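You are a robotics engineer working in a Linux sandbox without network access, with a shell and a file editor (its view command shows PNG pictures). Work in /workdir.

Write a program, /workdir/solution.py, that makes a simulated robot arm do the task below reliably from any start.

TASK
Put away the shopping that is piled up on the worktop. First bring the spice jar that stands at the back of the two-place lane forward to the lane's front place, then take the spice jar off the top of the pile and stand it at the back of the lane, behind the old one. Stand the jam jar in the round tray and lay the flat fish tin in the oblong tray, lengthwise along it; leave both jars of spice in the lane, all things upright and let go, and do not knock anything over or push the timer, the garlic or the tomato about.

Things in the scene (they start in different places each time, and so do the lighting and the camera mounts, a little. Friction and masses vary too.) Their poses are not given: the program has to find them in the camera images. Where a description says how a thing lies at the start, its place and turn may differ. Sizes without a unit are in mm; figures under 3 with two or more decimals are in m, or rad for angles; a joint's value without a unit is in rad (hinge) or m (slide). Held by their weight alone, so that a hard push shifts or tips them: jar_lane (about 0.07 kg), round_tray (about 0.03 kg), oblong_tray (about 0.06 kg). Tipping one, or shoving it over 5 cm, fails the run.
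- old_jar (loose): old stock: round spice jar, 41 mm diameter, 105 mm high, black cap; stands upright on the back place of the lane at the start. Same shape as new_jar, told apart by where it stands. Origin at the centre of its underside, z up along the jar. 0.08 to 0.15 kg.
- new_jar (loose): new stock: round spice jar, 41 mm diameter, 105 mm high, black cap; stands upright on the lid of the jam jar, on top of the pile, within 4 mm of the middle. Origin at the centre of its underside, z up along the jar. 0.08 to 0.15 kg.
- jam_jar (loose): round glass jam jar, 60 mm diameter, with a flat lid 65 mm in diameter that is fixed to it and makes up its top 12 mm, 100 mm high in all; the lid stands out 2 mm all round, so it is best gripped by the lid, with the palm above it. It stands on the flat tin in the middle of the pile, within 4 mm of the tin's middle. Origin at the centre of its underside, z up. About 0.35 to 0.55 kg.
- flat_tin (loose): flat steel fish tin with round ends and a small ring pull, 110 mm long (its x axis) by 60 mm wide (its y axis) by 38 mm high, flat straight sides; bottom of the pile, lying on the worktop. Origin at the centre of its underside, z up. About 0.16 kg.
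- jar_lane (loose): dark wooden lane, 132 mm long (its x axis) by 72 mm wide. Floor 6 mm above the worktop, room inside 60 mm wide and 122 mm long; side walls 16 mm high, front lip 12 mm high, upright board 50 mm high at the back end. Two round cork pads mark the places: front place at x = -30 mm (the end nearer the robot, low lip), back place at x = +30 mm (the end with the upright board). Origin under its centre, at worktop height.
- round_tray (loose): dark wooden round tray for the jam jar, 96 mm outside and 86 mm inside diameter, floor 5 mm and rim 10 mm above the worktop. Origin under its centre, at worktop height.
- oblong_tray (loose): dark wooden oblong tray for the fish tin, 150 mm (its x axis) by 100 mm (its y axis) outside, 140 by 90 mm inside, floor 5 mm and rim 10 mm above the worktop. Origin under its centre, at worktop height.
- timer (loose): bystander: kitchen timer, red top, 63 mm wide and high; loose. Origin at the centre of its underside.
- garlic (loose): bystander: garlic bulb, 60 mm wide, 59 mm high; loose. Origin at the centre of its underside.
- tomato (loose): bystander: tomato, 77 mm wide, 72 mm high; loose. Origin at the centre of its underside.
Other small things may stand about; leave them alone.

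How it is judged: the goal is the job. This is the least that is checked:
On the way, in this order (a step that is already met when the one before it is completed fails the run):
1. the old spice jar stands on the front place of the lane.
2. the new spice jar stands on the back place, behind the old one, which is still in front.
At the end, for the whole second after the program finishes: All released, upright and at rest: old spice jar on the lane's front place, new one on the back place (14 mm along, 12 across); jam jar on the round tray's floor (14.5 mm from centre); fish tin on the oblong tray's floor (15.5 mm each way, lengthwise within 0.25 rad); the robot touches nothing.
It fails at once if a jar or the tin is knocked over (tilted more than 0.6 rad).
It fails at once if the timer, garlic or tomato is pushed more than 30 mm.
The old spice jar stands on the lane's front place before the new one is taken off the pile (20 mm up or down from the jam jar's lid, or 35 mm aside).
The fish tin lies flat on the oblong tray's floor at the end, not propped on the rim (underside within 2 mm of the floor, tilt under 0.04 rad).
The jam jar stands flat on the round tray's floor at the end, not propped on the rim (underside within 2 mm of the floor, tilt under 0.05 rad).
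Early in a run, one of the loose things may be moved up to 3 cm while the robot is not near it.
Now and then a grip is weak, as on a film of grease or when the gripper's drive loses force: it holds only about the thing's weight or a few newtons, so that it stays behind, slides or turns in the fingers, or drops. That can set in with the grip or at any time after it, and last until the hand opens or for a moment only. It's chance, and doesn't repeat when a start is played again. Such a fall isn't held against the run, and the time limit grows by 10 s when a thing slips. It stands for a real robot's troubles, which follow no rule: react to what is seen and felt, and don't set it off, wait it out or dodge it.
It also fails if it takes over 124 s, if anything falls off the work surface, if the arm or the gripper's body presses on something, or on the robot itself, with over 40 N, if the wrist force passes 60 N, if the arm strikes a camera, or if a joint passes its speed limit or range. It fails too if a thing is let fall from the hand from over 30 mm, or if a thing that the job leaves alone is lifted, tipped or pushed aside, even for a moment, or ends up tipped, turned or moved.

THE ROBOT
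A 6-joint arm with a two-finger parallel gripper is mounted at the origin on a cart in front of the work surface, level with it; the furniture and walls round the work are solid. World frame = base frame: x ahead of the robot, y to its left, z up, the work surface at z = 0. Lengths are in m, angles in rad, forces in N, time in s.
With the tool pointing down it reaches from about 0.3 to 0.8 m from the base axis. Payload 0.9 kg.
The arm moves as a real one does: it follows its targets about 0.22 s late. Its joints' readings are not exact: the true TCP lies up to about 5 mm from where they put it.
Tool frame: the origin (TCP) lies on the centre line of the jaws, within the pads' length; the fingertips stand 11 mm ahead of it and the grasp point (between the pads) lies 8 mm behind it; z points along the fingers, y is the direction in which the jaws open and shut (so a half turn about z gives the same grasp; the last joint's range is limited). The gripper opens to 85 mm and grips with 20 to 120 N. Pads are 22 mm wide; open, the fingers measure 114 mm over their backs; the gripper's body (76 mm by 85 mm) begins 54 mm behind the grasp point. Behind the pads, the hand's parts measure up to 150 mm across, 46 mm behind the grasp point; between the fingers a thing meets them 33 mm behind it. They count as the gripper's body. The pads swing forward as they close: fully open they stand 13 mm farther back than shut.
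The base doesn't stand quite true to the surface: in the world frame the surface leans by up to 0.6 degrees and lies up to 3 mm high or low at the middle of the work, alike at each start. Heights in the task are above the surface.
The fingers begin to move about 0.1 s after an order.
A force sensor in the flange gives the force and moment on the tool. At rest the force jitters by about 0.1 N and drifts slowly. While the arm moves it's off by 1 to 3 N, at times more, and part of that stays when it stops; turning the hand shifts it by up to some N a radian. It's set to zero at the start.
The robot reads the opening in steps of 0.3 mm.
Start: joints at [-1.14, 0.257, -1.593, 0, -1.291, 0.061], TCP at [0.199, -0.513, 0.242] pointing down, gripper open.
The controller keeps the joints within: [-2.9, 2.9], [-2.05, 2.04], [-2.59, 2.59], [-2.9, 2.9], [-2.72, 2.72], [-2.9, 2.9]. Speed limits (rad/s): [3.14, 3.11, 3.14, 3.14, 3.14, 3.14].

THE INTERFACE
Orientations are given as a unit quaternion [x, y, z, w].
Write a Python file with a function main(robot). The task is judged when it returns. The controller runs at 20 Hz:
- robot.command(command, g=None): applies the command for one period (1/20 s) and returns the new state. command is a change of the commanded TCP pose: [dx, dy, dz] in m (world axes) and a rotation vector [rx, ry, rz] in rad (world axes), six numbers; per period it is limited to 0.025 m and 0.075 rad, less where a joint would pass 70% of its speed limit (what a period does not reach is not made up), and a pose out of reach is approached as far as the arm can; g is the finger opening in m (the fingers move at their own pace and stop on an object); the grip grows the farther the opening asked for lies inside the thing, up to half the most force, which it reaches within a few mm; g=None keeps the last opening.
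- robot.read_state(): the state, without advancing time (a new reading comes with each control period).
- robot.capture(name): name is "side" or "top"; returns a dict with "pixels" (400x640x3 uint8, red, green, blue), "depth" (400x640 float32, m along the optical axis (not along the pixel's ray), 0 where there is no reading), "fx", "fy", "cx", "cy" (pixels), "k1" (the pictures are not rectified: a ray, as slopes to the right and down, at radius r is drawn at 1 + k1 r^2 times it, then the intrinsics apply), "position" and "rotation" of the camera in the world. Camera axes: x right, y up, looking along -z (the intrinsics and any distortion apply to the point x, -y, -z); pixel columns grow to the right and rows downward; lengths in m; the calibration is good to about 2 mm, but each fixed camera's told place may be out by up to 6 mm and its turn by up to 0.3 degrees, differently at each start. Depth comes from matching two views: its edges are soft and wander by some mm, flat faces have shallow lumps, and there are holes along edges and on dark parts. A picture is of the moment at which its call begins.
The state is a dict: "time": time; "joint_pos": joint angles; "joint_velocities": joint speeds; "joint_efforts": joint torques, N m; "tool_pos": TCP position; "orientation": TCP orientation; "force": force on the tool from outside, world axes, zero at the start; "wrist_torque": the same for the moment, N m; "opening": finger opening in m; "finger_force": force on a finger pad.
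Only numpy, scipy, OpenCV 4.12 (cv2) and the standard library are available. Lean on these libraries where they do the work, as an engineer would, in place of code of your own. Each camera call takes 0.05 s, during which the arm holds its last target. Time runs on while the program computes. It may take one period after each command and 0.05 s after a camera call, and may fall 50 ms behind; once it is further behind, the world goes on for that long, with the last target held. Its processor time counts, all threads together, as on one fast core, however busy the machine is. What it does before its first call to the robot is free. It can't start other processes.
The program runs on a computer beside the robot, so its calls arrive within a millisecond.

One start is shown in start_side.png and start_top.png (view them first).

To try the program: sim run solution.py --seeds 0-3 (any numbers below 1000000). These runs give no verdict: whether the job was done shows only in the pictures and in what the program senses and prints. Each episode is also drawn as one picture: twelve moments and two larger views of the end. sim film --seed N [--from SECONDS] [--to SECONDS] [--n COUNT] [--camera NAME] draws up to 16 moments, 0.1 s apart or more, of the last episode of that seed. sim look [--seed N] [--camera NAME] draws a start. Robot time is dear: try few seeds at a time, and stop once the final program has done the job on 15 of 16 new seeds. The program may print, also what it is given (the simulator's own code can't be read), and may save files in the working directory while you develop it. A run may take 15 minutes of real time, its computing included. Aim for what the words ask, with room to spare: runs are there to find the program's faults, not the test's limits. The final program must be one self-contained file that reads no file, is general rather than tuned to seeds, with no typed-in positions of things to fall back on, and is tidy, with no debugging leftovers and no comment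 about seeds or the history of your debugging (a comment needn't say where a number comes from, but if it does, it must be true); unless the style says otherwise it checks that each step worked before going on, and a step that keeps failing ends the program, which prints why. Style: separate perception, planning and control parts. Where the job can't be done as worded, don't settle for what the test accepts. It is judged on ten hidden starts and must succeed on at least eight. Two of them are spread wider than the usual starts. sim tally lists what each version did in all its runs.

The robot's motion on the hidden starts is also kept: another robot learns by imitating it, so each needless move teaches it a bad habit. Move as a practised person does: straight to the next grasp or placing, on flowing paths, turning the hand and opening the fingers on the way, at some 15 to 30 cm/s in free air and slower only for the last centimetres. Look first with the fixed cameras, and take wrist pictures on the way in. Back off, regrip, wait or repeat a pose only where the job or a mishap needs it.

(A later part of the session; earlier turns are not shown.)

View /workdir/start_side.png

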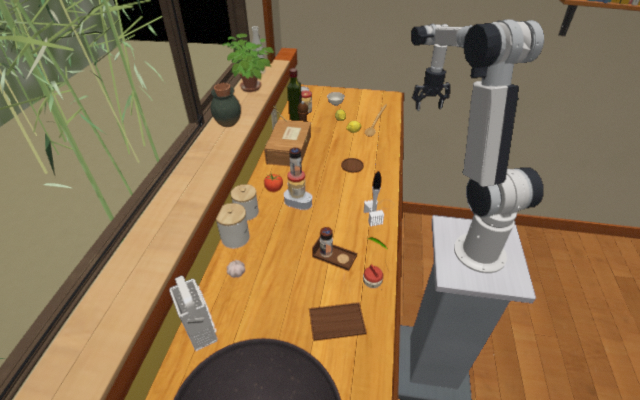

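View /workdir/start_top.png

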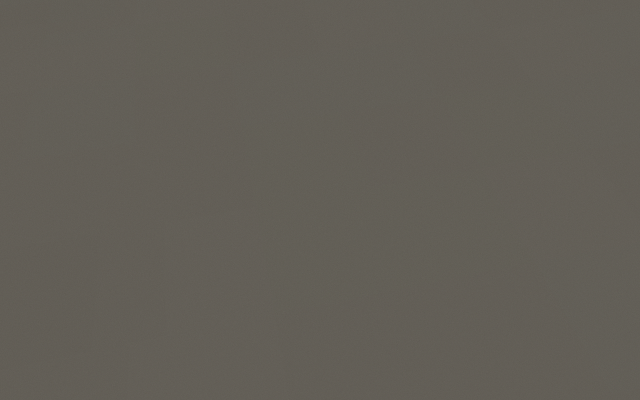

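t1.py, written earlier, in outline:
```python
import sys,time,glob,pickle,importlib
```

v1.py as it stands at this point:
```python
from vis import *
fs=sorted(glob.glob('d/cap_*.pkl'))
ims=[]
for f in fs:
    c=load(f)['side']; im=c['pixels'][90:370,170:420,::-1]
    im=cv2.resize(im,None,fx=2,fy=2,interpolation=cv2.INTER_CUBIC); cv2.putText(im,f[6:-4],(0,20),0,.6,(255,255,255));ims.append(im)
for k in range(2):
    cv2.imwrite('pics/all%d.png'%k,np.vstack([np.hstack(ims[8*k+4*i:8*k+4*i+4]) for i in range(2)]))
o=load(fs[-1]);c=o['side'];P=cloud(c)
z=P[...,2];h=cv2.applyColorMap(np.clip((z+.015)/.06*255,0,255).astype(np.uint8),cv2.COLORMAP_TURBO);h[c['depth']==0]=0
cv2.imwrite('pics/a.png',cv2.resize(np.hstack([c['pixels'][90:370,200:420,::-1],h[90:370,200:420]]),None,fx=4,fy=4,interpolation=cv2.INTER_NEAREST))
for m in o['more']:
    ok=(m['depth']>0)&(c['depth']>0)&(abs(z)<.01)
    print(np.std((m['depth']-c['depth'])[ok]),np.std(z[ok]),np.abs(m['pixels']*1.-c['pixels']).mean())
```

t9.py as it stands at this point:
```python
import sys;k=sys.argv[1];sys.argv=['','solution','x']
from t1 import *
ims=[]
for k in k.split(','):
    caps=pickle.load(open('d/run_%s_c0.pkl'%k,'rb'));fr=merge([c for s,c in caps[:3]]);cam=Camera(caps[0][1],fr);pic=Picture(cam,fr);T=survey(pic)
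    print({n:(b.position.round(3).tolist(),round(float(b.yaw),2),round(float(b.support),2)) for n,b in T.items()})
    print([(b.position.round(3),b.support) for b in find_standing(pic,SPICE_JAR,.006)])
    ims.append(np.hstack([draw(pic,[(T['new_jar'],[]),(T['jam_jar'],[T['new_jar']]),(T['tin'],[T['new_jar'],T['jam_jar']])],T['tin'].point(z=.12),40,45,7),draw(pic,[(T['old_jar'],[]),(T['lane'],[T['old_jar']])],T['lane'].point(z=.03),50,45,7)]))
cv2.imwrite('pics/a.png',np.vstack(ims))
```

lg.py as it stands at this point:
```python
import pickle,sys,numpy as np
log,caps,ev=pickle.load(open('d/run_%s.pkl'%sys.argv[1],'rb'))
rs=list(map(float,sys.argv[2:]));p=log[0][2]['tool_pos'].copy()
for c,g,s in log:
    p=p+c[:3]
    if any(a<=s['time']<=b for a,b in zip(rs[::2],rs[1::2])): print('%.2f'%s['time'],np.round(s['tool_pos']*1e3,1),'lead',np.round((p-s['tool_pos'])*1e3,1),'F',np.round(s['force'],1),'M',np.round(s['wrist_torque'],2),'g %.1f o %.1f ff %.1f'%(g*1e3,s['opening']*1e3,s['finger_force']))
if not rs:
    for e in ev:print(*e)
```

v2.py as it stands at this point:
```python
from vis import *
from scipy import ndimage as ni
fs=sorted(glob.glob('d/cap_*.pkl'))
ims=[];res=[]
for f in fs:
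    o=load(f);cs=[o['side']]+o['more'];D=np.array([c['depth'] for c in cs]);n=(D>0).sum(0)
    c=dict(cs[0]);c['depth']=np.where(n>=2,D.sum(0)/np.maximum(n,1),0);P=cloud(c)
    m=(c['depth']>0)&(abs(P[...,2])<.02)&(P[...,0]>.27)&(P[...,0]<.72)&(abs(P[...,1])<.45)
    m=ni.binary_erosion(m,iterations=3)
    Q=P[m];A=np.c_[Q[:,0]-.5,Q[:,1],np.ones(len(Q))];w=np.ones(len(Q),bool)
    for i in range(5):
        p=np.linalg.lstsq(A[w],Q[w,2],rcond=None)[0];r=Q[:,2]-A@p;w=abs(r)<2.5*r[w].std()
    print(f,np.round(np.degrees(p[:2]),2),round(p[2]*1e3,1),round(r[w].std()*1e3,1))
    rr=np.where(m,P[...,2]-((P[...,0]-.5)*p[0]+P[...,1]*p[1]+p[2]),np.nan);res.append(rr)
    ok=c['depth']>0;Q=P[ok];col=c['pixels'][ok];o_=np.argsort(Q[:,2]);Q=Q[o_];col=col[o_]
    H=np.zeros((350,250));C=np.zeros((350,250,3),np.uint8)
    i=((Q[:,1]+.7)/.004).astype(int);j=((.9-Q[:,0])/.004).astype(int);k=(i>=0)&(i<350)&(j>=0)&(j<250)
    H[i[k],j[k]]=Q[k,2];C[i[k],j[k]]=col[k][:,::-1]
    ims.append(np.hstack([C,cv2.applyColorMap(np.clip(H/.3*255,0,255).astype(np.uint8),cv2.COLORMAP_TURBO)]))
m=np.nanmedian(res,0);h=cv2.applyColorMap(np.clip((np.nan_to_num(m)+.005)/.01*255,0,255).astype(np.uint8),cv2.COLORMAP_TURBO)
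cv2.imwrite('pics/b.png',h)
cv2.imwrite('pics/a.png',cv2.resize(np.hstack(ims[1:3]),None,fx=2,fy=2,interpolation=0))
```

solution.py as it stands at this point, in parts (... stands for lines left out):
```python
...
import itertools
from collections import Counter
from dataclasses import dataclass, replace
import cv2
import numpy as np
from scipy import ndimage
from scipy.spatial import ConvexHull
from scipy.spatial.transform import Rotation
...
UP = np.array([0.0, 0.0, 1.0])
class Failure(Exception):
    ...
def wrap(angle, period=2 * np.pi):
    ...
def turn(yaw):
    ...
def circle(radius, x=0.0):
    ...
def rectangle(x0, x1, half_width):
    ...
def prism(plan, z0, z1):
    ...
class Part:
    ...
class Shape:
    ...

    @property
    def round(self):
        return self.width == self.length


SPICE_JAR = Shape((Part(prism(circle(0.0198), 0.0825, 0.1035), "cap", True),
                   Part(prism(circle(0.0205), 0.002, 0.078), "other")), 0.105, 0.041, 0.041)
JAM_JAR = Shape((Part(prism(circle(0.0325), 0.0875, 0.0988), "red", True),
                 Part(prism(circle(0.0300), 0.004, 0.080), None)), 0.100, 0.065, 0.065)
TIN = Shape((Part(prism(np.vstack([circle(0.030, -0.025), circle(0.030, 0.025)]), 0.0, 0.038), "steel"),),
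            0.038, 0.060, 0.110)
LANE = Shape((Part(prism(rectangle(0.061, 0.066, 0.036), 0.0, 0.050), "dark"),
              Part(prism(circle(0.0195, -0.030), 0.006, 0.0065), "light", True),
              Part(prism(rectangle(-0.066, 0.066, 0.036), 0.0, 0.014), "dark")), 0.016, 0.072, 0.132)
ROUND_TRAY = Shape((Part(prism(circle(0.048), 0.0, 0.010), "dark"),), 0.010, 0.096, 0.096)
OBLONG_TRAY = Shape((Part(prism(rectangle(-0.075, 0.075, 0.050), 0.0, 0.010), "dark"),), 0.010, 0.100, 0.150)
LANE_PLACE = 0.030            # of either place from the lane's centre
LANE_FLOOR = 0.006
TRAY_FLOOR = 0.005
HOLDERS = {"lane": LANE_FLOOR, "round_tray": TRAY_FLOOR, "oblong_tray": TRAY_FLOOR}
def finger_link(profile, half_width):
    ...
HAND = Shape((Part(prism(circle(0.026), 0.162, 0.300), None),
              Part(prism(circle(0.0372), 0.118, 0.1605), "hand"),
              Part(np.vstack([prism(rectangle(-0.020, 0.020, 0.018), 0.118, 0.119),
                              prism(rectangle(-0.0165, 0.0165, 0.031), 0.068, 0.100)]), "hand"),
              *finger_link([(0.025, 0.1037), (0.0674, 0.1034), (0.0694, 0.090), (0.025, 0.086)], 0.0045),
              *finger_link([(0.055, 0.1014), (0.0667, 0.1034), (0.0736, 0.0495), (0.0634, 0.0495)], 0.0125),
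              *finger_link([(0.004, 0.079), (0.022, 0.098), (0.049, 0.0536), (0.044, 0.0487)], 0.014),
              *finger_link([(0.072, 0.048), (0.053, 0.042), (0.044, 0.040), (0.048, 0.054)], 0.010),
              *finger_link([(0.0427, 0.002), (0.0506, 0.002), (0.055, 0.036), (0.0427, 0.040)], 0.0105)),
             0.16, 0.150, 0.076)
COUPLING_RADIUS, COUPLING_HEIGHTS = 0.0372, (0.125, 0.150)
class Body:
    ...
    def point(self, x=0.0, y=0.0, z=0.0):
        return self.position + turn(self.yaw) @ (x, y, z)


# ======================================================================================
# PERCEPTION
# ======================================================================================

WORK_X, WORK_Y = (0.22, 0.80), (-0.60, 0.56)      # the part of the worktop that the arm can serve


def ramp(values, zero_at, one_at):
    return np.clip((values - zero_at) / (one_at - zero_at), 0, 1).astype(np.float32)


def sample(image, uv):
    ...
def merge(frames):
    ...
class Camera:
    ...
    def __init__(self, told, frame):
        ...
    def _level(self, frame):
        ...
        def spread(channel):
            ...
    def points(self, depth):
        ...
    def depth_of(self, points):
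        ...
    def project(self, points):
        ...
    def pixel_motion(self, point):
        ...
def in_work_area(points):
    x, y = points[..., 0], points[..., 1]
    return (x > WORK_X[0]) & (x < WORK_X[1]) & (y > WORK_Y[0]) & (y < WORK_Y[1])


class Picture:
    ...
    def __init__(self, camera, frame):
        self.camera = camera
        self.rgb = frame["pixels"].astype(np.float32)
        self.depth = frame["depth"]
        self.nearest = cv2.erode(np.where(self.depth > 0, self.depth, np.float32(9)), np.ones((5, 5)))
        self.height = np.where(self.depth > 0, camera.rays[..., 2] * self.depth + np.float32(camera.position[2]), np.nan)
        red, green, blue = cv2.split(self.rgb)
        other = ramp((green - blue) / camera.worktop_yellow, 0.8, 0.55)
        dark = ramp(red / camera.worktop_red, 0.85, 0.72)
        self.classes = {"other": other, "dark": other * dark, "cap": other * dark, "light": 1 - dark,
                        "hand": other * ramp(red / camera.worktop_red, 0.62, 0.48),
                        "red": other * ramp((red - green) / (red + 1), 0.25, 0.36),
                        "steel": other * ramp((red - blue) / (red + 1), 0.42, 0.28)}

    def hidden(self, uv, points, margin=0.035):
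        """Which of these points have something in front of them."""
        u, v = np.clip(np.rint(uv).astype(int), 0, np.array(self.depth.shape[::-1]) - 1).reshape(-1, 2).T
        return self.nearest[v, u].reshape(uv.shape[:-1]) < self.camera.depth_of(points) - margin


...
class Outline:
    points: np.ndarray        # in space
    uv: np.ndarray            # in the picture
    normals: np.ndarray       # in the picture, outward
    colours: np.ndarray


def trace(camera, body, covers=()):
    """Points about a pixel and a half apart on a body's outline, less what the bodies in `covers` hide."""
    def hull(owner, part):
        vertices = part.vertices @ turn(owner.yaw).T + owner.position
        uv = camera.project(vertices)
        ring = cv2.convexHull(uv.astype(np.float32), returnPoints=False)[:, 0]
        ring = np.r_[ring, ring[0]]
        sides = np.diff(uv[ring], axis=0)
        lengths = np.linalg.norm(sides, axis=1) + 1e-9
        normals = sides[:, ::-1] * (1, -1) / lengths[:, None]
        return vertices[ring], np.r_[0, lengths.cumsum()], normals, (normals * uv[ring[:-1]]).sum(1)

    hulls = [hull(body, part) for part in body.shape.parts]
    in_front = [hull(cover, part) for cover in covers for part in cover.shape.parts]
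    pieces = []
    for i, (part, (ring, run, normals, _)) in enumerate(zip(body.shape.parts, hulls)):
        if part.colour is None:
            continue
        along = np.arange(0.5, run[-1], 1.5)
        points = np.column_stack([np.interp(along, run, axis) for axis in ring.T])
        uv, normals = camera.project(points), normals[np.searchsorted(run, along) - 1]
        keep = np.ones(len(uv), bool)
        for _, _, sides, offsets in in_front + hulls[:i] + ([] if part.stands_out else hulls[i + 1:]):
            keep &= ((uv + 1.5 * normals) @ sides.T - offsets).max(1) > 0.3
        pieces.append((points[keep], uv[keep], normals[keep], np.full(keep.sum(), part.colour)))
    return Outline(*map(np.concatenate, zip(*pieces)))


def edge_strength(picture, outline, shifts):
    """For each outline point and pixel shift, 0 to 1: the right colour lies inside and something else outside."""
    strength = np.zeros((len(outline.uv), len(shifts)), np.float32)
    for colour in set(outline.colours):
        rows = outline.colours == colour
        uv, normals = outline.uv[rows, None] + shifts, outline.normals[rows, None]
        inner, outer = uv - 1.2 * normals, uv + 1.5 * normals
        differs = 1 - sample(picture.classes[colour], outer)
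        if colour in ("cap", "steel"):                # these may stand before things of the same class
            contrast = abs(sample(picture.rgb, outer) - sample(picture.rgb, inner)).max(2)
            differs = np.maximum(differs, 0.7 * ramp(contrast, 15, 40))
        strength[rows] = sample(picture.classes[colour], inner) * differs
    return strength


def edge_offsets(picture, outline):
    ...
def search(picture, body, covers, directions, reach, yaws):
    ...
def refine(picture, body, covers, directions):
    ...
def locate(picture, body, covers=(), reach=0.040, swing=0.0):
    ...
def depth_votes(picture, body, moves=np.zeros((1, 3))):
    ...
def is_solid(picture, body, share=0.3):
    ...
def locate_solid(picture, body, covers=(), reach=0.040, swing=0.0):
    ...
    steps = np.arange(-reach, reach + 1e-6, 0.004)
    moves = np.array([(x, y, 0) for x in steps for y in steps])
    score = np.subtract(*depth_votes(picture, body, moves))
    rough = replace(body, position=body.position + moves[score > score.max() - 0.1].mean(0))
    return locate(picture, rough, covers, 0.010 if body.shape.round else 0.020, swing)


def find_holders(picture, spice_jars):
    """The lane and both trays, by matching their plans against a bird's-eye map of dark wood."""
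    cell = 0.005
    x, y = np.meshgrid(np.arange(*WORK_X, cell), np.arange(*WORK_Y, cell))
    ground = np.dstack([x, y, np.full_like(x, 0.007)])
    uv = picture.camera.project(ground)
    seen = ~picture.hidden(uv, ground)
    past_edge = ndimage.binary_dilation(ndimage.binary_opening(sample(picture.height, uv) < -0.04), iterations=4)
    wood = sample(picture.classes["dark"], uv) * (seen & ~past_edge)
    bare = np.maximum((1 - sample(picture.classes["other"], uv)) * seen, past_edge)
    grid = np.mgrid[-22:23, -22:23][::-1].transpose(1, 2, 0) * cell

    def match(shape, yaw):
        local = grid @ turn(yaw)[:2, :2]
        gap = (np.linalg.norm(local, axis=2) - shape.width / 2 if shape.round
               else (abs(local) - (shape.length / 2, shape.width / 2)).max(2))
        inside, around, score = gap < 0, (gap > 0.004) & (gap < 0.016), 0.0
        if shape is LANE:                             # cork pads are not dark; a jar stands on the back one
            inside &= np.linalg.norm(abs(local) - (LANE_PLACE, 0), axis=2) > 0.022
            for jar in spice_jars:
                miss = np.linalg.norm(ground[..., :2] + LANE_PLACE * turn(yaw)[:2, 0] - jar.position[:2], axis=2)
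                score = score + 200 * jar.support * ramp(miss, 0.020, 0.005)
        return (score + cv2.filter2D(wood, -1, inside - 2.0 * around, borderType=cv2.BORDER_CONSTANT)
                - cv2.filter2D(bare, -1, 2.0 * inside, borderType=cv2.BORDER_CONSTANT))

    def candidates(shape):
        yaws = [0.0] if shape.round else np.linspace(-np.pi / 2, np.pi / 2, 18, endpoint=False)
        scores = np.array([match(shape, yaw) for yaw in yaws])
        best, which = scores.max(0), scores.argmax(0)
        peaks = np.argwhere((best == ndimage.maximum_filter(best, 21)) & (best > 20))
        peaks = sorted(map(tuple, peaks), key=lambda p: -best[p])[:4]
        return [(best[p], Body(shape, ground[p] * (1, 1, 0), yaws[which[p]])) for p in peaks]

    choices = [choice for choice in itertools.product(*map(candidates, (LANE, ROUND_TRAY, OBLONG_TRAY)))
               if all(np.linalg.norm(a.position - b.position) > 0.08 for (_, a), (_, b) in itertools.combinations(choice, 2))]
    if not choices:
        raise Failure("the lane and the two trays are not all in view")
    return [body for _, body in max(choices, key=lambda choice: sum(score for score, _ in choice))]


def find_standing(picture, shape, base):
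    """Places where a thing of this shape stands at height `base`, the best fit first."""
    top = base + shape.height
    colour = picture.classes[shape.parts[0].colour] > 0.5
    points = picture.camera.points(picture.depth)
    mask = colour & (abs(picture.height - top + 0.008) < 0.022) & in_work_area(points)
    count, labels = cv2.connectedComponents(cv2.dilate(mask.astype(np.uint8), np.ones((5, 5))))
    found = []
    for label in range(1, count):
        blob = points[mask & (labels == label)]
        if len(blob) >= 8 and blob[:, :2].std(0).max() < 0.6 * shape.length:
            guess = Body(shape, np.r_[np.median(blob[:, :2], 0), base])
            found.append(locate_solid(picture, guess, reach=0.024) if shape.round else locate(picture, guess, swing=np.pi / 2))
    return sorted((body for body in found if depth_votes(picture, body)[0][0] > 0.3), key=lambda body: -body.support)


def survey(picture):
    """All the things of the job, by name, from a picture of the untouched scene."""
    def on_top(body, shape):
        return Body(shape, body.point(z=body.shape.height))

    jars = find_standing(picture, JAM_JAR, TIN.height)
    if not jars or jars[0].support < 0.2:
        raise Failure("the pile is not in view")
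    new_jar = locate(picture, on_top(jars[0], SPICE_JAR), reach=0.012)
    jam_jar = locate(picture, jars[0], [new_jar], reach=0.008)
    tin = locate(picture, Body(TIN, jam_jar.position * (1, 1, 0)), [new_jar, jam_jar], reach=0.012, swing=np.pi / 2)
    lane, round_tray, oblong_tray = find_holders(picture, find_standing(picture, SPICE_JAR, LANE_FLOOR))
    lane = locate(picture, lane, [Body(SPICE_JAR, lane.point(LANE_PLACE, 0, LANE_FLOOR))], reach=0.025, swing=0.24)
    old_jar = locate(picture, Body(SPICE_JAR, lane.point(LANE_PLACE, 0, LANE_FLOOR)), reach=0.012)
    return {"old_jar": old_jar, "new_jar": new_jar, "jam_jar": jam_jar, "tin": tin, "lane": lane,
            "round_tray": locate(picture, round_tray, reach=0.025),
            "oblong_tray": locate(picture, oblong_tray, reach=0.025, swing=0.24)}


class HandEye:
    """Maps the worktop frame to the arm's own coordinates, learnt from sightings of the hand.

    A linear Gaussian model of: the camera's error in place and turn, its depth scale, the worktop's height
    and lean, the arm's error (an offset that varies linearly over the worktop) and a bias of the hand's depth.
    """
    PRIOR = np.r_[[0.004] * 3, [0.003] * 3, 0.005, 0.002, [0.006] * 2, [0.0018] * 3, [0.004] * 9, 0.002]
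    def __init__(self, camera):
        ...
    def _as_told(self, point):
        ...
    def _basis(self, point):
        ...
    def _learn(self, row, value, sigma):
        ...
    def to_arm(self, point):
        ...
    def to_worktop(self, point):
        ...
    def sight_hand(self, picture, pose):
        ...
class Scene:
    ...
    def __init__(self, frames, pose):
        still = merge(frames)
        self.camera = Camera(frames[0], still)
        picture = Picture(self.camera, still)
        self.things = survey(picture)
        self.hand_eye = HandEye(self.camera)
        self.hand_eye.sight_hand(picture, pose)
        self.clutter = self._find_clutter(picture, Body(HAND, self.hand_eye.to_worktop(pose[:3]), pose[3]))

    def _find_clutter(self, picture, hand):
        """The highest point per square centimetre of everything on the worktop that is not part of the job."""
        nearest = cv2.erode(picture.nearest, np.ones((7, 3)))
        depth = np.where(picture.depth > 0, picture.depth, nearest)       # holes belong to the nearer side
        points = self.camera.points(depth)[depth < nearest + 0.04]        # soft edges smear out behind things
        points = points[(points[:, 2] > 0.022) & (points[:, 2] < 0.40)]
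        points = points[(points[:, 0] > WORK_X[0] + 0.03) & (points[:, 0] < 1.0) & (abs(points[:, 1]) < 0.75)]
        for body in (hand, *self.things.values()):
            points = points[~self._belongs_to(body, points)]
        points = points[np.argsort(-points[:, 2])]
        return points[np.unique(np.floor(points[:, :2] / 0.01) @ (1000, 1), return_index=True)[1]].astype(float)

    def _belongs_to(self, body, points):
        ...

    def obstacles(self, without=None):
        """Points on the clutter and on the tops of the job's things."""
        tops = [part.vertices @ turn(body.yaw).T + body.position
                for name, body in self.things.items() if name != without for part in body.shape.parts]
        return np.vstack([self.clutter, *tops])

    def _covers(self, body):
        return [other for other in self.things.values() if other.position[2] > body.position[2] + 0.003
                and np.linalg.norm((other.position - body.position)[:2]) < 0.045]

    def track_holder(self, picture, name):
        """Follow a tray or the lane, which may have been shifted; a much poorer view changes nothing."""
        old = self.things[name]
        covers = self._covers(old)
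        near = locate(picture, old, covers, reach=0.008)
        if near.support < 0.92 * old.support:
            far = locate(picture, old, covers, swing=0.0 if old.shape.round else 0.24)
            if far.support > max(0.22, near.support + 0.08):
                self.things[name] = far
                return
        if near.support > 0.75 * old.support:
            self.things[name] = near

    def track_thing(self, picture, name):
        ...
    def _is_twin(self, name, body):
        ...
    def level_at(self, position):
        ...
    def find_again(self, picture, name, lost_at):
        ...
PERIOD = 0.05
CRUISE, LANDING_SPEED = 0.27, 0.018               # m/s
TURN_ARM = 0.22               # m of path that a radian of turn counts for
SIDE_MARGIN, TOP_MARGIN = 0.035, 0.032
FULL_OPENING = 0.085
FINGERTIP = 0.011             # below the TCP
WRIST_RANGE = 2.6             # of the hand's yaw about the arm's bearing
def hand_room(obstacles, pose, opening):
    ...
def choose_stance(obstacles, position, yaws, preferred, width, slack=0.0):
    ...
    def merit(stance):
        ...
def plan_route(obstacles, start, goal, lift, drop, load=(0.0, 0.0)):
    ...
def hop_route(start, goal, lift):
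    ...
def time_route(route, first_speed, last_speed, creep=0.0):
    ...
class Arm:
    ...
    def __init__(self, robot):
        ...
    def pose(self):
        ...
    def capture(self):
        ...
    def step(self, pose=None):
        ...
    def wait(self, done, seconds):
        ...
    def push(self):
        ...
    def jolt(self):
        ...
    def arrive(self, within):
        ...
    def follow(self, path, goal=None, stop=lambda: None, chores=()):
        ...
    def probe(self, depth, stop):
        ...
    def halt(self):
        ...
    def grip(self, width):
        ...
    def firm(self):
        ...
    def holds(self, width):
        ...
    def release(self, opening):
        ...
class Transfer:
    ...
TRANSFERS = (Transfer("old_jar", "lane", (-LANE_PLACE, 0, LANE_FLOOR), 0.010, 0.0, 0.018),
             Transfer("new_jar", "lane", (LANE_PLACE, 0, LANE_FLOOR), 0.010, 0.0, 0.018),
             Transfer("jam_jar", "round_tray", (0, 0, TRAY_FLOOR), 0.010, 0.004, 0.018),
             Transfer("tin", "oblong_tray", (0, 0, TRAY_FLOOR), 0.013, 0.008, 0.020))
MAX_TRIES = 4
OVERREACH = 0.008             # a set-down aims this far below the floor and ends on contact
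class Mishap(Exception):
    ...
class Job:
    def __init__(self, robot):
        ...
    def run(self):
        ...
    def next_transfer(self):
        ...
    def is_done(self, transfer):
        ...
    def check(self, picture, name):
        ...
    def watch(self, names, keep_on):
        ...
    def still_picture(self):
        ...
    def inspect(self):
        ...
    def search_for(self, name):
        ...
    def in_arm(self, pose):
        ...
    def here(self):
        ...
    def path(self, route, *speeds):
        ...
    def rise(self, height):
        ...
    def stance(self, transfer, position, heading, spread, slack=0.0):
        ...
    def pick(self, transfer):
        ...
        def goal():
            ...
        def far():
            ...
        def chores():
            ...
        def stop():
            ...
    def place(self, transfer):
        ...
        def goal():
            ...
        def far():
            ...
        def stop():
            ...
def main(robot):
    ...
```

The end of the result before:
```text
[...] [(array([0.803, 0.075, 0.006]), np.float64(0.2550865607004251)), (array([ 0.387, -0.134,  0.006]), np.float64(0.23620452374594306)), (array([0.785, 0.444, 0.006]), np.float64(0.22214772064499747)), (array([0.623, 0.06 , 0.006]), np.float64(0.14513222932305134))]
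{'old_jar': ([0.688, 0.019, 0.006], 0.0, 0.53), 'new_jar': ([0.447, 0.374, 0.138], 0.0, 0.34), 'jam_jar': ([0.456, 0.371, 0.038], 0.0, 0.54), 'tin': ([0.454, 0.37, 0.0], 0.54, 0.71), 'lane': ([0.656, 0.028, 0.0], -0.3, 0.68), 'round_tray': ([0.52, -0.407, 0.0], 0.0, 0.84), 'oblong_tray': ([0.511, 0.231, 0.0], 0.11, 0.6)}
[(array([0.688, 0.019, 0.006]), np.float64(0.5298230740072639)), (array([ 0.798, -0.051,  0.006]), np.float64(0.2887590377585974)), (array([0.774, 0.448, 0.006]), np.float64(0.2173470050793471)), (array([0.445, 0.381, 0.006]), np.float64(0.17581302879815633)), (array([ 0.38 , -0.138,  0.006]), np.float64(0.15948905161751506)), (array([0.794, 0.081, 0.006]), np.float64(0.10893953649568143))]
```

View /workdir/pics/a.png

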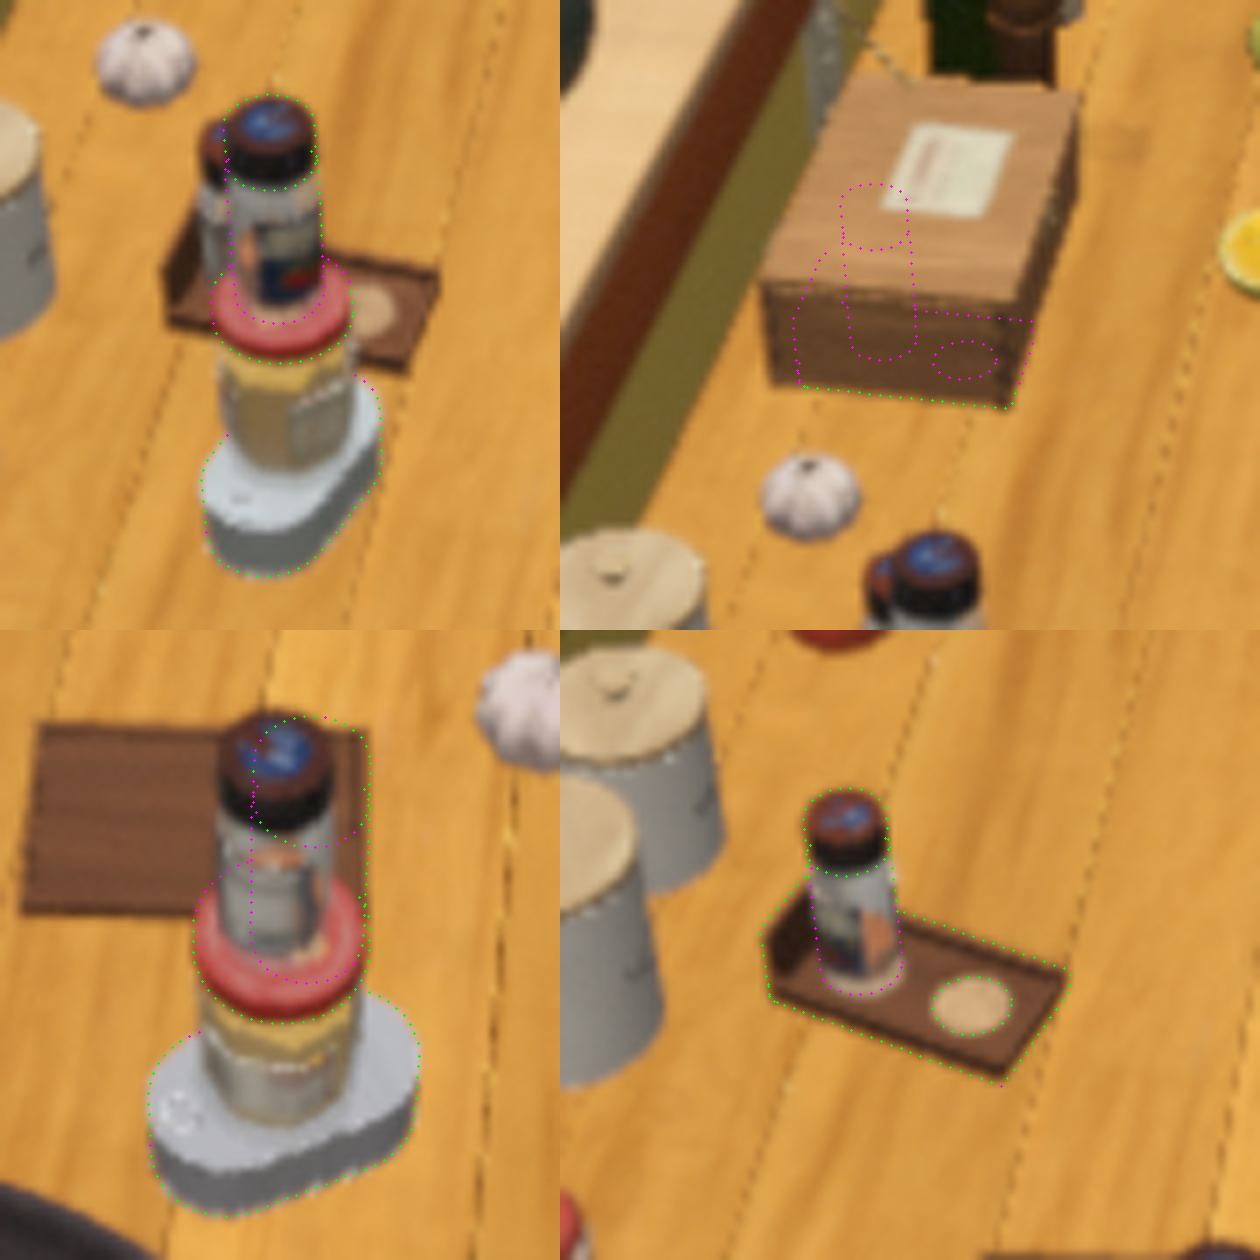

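```bash
cd /workdir; python3 - <<'E'
s=open('solution.py').read()
s=s.replace('''        if colour in ("cap", "steel"):                # these may stand before things of the same class''','''        if colour in ("cap", "label", "steel"):       # these may stand before things of the same class''')
s=s.replace('0.002, 0.078), "other")','0.002, 0.078), "label")').replace('self.classes = {"other": other,','self.classes = {"other": other, "label": other,')
s=s.replace("WORK_X, WORK_Y = (0.22, 0.80), (-0.60, 0.56)      # the part of the worktop that the arm can serve","WORK_X, WORK_Y, REACH = (0.22, 0.82), (-0.64, 0.60), 0.83     # the part of the worktop that the arm can serve")
s=s.replace("(y > WORK_Y[0]) & (y < WORK_Y[1])","(y > WORK_Y[0]) & (y < WORK_Y[1]) & (np.hypot(x, y) < REACH)")
a=s.index("def find_holders(");b=s.index("def find_standing(")
s=s[:a]+'''def find_holders(picture, pile):
    """The lane and both trays: their plans are matched against a bird's-eye map of dark wood, then their outlines fitted."""
    camera, cell = picture.camera, 0.005
    x, y = np.meshgrid(np.arange(*WORK_X, cell), np.arange(*WORK_Y, cell))
    ground = np.dstack([x, y, np.full_like(x, 0.007)])
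    uv = camera.project(ground)
    height = sample(picture.height, uv)
    past_edge = ndimage.binary_dilation(ndimage.binary_opening(height < -0.04), iterations=4)
    wood = sample(picture.classes["dark"], uv) * ((height < 0.03) & ~past_edge)
    bare = np.maximum((1 - sample(picture.classes["other"], uv)) * (height < 0.03), past_edge)
    tall = camera.points(picture.depth)[(picture.height > 0.04) & (picture.height < 0.3) & ~picture.smeared()]
    edges = [np.r_[axis, axis[-1] + cell] - cell / 2 for axis in (y[:, 0], x[0])]
    taken = (np.histogram2d(tall[:, 1], tall[:, 0], edges)[0] > 0).astype(np.float32)
    grid = np.mgrid[-22:23, -22:23][::-1].transpose(1, 2, 0) * cell

    def match(shape, yaw):
        local = grid @ turn(yaw)[:2, :2]
        gap = (np.linalg.norm(local, axis=2) - shape.width / 2 if shape.round
               else (abs(local) - (shape.length / 2, shape.width / 2)).max(2))
        inside, around = gap < 0, (gap > 0.004) & (gap < 0.016)
        empty = inside
        if shape is LANE:                             # cork pads are not dark; a jar stands in the back half
            empty = inside & (local[..., 0] < -0.005)
            inside = inside & (np.linalg.norm(abs(local) - (LANE_PLACE, 0), axis=2) > 0.022)
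        return sum(cv2.filter2D(layer, -1, kernel, borderType=cv2.BORDER_CONSTANT)
                   for layer, kernel in ((wood, inside - 1.5 * around), (bare, -2.0 * inside), (taken, -2.0 * empty)))

    def fit(guess):
        jar = [Body(SPICE_JAR, guess.point(LANE_PLACE, 0, LANE_FLOOR))] if guess.shape is LANE else []
        covers = jar + [body for body in pile if stands_before(camera, body, guess)]
        return locate(picture, guess, covers, 0.025, 0.0 if guess.shape.round else 0.24)

    def candidates(shape):
        yaws = [0.0] if shape.round else np.linspace(-np.pi / 2, np.pi / 2, 18, endpoint=False)
        scores = np.array([match(shape, yaw) for yaw in yaws]) * in_work_area(ground)
        best, which = scores.max(0), scores.argmax(0)
        peaks = np.argwhere((best == ndimage.maximum_filter(best, 15)) & (best > 10))
        peaks = sorted(map(tuple, peaks), key=lambda p: -best[p])[:5]
        fits = [fit(Body(shape, ground[p] * (1, 1, 0), yaws[which[p]])) for p in peaks]
        return [(best[p] + 400 * body.support, body) for p, body in zip(peaks, fits) if body.support > 0.12]

    choices = [choice for choice in itertools.product(*map(candidates, (LANE, ROUND_TRAY, OBLONG_TRAY)))
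               if all(np.linalg.norm(a.position - b.position) > 0.08 for (_, a), (_, b) in itertools.combinations(choice, 2))]
    if not choices:
        raise Failure("the lane and the two trays are not all in view")
    return [body for _, body in max(choices, key=lambda choice: sum(score for score, _ in choice))]


'''+s[b:]
a=s.index("def survey(");b=s.index("class HandEye")
s=s[:a]+'''def survey(picture):
    """All the things of the job, by name, from a picture of the untouched scene."""
    jars = find_standing(picture, JAM_JAR, TIN.height)
    if not jars or jars[0].support < 0.2:
        raise Failure("the pile is not in view")
    new_jar = locate(picture, Body(SPICE_JAR, jars[0].point(z=JAM_JAR.height)), reach=0.007)
    jam_jar = locate(picture, jars[0], [new_jar], reach=0.007)
    tin = locate(picture, Body(TIN, jam_jar.position * (1, 1, 0)), [new_jar, jam_jar], reach=0.009, swing=np.pi / 2)
    pile = [new_jar, jam_jar, tin]
    lane, round_tray, oblong_tray = find_holders(picture, pile)
    on_its_place = Body(SPICE_JAR, lane.point(LANE_PLACE, 0, LANE_FLOOR))
    old_jar = locate(picture, on_its_place, [body for body in pile if stands_before(picture.camera, body, on_its_place)], 0.007)
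    return {"old_jar": old_jar if old_jar.support > 0.12 else on_its_place, "new_jar": new_jar, "jam_jar": jam_jar,
            "tin": tin, "lane": lane, "round_tray": round_tray, "oblong_tray": oblong_tray}


'''+s[b:]
s=s.replace('''def trace(''','''def stands_before(camera, body, other):
    """Whether a body may hide part of another from the camera: it stands on it, or near the line of sight."""
    towards, apart = (camera.position - other.position)[:2], (body.position - other.position)[:2]
    if np.linalg.norm(apart) < 0.045:
        return body.position[2] > other.position[2] + 0.003
    along = apart @ towards / np.linalg.norm(towards)
    return 0.02 < along < 0.45 and apart @ apart - along ** 2 < 0.12 ** 2


def trace(''')
a=s.index("    def _covers(");b=s.index("    def track_holder(")
s=s[:a]+'''    def _covers(self, body):
        return [other for name, other in self.things.items()
                if name not in HOLDERS and name != self.in_hand and stands_before(self.camera, other, body)]

'''+s[b:]
s=s.replace("        self.hand_eye = HandEye(self.camera)\n","        self.in_hand = None\n        self.hand_eye = HandEye(self.camera)\n")
s=s.replace('''    def hidden(self''','''    def smeared(self):
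        """Pixels beside a nearer thing, whose soft edge may have drawn their depth forward."""
        return self.depth > cv2.erode(self.nearest, np.ones((7, 3))) + 0.04

    def hidden(self''')
s=s.replace('''        nearest = cv2.erode(picture.nearest, np.ones((7, 3)))
        depth = np.where(picture.depth > 0, picture.depth, nearest)       # holes belong to the nearer side
        points = self.camera.points(depth)[depth < nearest + 0.04]        # soft edges smear out behind things
''','''        nearest = cv2.erode(picture.nearest, np.ones((7, 3)))             # holes belong to the nearer side
        points = self.camera.points(np.where(picture.depth > 0, picture.depth, nearest))[~picture.smeared()]
''')
open('solution.py','w').write(s)
E
cat > t10.py <<'E'
import sys;sys.argv=['','solution','x']
from t1 import *
L=[]
for f in sorted(glob.glob('d/cap_*.pkl')):
    o=pickle.load(open(f,'rb'));L.append((f[6:12],[o['side']]+o['more'][:2]))
for f in sorted(glob.glob('d/run_*_c0.pkl')): L.append((f[6:12],[c for s,c in pickle.load(open(f,'rb'))[:3]]))
ims=[]
for k,cs in L:
    t=time.time();fr=merge(cs);cam=Camera(cs[0],fr);pic=Picture(cam,fr);T=survey(pic);t=time.time()-t
    print(k,'%.1f'%t,' '.join('%s%s %.2f s%.2f|'%(n[:3],np.round(T[n].position[:2]*1e3).astype(int),T[n].yaw,T[n].support) for n in HOLDERS),np.round(1e3*(T['old_jar'].position-T['lane'].point(.03))[:2]),np.round(1e3*(T['new_jar'].position-T['jam_jar'].position)[:2]),[round(float(T[n].support),2) for n in('old_jar','new_jar','jam_jar','tin')])
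    if T['lane'].support<.5 or T['new_jar'].support<.5: ims.append(draw(pic,[(b,[o for n,o in T.items() if n not in HOLDERS and stands_before(cam,o,b)]) for b in T.values()],T['tin'].point(z=.12),45,45,6))
while len(ims)%3: ims.append(ims[0]*0)
cv2.imwrite('pics/a.png',np.vstack([np.hstack(ims[i:i+3]) for i in range(0,len(ims),3)]))
E
OMP_NUM_THREADS=1 python3 t10.py
cat > sp.py <<'E'
import pickle,sys,numpy as np,cv2
ims=[]
for k in sys.argv[1:]:
    log=pickle.load(open('d/run_%s.pkl'%k,'rb'))[0]
    t=np.array([s['time'] for c,g,s in log]);p=np.array([s['tool_pos'] for c,g,s in log]);v=np.linalg.norm(np.diff(p,axis=0),axis=1)/np.diff(t)
    im=np.full((330,1800,3),255,np.uint8)
    for y in (0,.1,.2,.3):cv2.line(im,(0,int(320-y*1000)),(1800,int(320-y*1000)),(200,200,200))
    for y,c in((np.r_[0,v],(0,0,255)),(p[:,2],(255,0,0)),(np.array([s['opening'] for c,g,s in log]),(0,150,0))):cv2.polylines(im,[np.c_[t*50,320-y*1000].astype(np.int32)],False,c)
    ims.append(im)
cv2.imwrite('pics/b.png',np.vstack(ims))
E
python3 sp.py 0.3893 0.3879 0.3796
```

View /workdir/pics/a.png

View /workdir/pics/b.png

```text
0.3709 1.1 lan[609 -74] -0.20 s0.70| rou[517 105] 0.00 s0.81| obl[541 306] -0.15 s0.83| [1. 4.] [-1. -3.] [0.75, 0.75, 0.66, 0.53]
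0.3722 0.9 lan[566 -95] -0.10 s0.70| rou[549  48] 0.00 s0.87| obl[ 492 -244] 0.24 s0.92| [-1.  4.] [ 2. -1.] [0.72, 0.72, 0.57, 0.16]
0.3748 1.0 lan[651 -45] -0.33 s0.73| rou[418 415] 0.00 s0.85| obl[461  33] 0.01 s0.91| [-0.  3.] [1. 3.] [0.77, 0.78, 0.65, 0.43]
0.3771 1.0 lan[585 243] -0.30 s0.73| rou[699 -99] 0.00 s0.94| obl[ 512 -330] -0.01 s0.95| [2. 3.] [-0. -3.] [0.72, 0.75, 0.67, 0.69]
0.3841 0.9 lan[468  44] -0.25 s0.74| rou[691 -72] 0.00 s0.86| obl[462 363] -0.11 s0.85| [-1.  2.] [-3.  2.] [0.84, 0.75, 0.67, 0.44]
0.3873 0.9 lan[441 415] 0.19 s0.64| rou[651  83] 0.00 s0.85| obl[ 401 -434] -0.30 s0.78| [1. 1.] [-2. -4.] [0.74, 0.53, 0.62, 0.71]
0.3926 0.8 lan[549  22] -0.21 s0.26| rou[456 342] 0.00 s0.73| obl[ 498 -294] 0.03 s0.82| [4. 5.] [-1. -2.] [0.76, 0.66, 0.56, 0.48]
0.3971 0.7 lan[459 388] -0.18 s0.67| rou[402 128] 0.00 s0.76| obl[564 -56] 0.22 s0.88| [-3.  2.] [1. 3.] [0.63, 0.76, 0.64, 0.55]
0.3972 0.6 lan[ 588 -104] 0.20 s0.77| rou[500  51] 0.00 s0.85| obl[ 410 -327] -0.18 s0.69| [-1. -0.] [-1.  2.] [0.65, 0.71, 0.6, 0.68]
0.3991 0.6 lan[ 495 -207] -0.16 s0.72| rou[516  45] 0.00 s0.84| obl[572 422] -0.18 s0.49| [-1.  4.] [-0. -3.] [0.68, 0.59, 0.63, 0.44]
0.4024 0.7 lan[658 107] 0.24 s0.70| rou[ 698 -162] 0.00 s0.81| obl[477 345] -0.30 s0.82| [-4.  3.] [-1. -1.] [0.74, 0.76, 0.68, 0.5]
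0.4040 0.7 lan[495 151] -0.34 s0.66| rou[385 409] 0.00 s0.71| obl[594  -9] 0.23 s0.78| [-0.  2.] [ 2. -2.] [0.71, 0.78, 0.68, 0.44]
179921 0.8 lan[625 126] -0.29 s0.72| rou[618 -59] 0.00 s0.90| obl[ 558 -261] -0.24 s0.94| [1. 2.] [ 1. -2.] [0.8, 0.79, 0.65, 0.58]
179921 0.9 lan[523  27] 0.05 s0.71| rou[ 655 -151] 0.00 s0.89| obl[ 586 -319] 0.01 s0.94| [-0.  3.] [-1.  1.] [0.74, 0.68, 0.63, 0.53]
179921 0.9 lan[565 303] 0.31 s0.79| rou[693 -95] 0.00 s0.91| obl[647 184] 0.02 s0.82| [ 1. -1.] [-1. -3.] [0.56, 0.6, 0.68, 0.7]
179921 0.9 lan[652  84] -0.35 s0.70| rou[400 369] 0.00 s0.80| obl[ 442 -395] -0.35 s0.76| [5. 3.] [-1.  1.] [0.75, 0.74, 0.66, 0.66]
0.3746 0.8 lan[393 441] -0.31 s0.62| rou[ 532 -257] 0.00 s0.82| obl[674 -75] 0.17 s0.60| [-0.  2.] [-3. -1.] [0.62, 0.66, 0.57, 0.62]
0.3772 0.9 lan[544 370] -0.31 s0.69| rou[ 625 -158] 0.00 s0.45| obl[ 568 -431] -0.04 s0.95| [2. 3.] [-1. -1.] [0.74, 0.7, 0.65, 0.7]
0.3796 0.9 lan[ 554 -314] -0.10 s0.72| rou[616 -98] 0.00 s0.87| obl[478 349] 0.08 s0.83| [ 1. -1.] [0. 0.] [0.76, 0.71, 0.65, 0.55]
0.3879 0.9 lan[ 479 -469] 0.02 s0.71| rou[476  87] 0.00 s0.68| obl[601 -84] -0.15 s0.83| [0. 1.] [-1.  0.] [0.74, 0.58, 0.6, 0.67]
0.3893 0.7 lan[656  28] -0.30 s0.68| rou[ 520 -407] 0.00 s0.83| obl[511 231] 0.11 s0.60| [3. 2.] [3. 0.] [0.72, 0.61, 0.54, 0.71]
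0.4039 0.7 lan[660 -80] -0.11 s0.34| rou[ 413 -416] 0.00 s0.74| obl[573 394] 0.13 s0.55| [ 2. -2.] [ 1. -1.] [0.17, 0.6, 0.51, 0.62]
```

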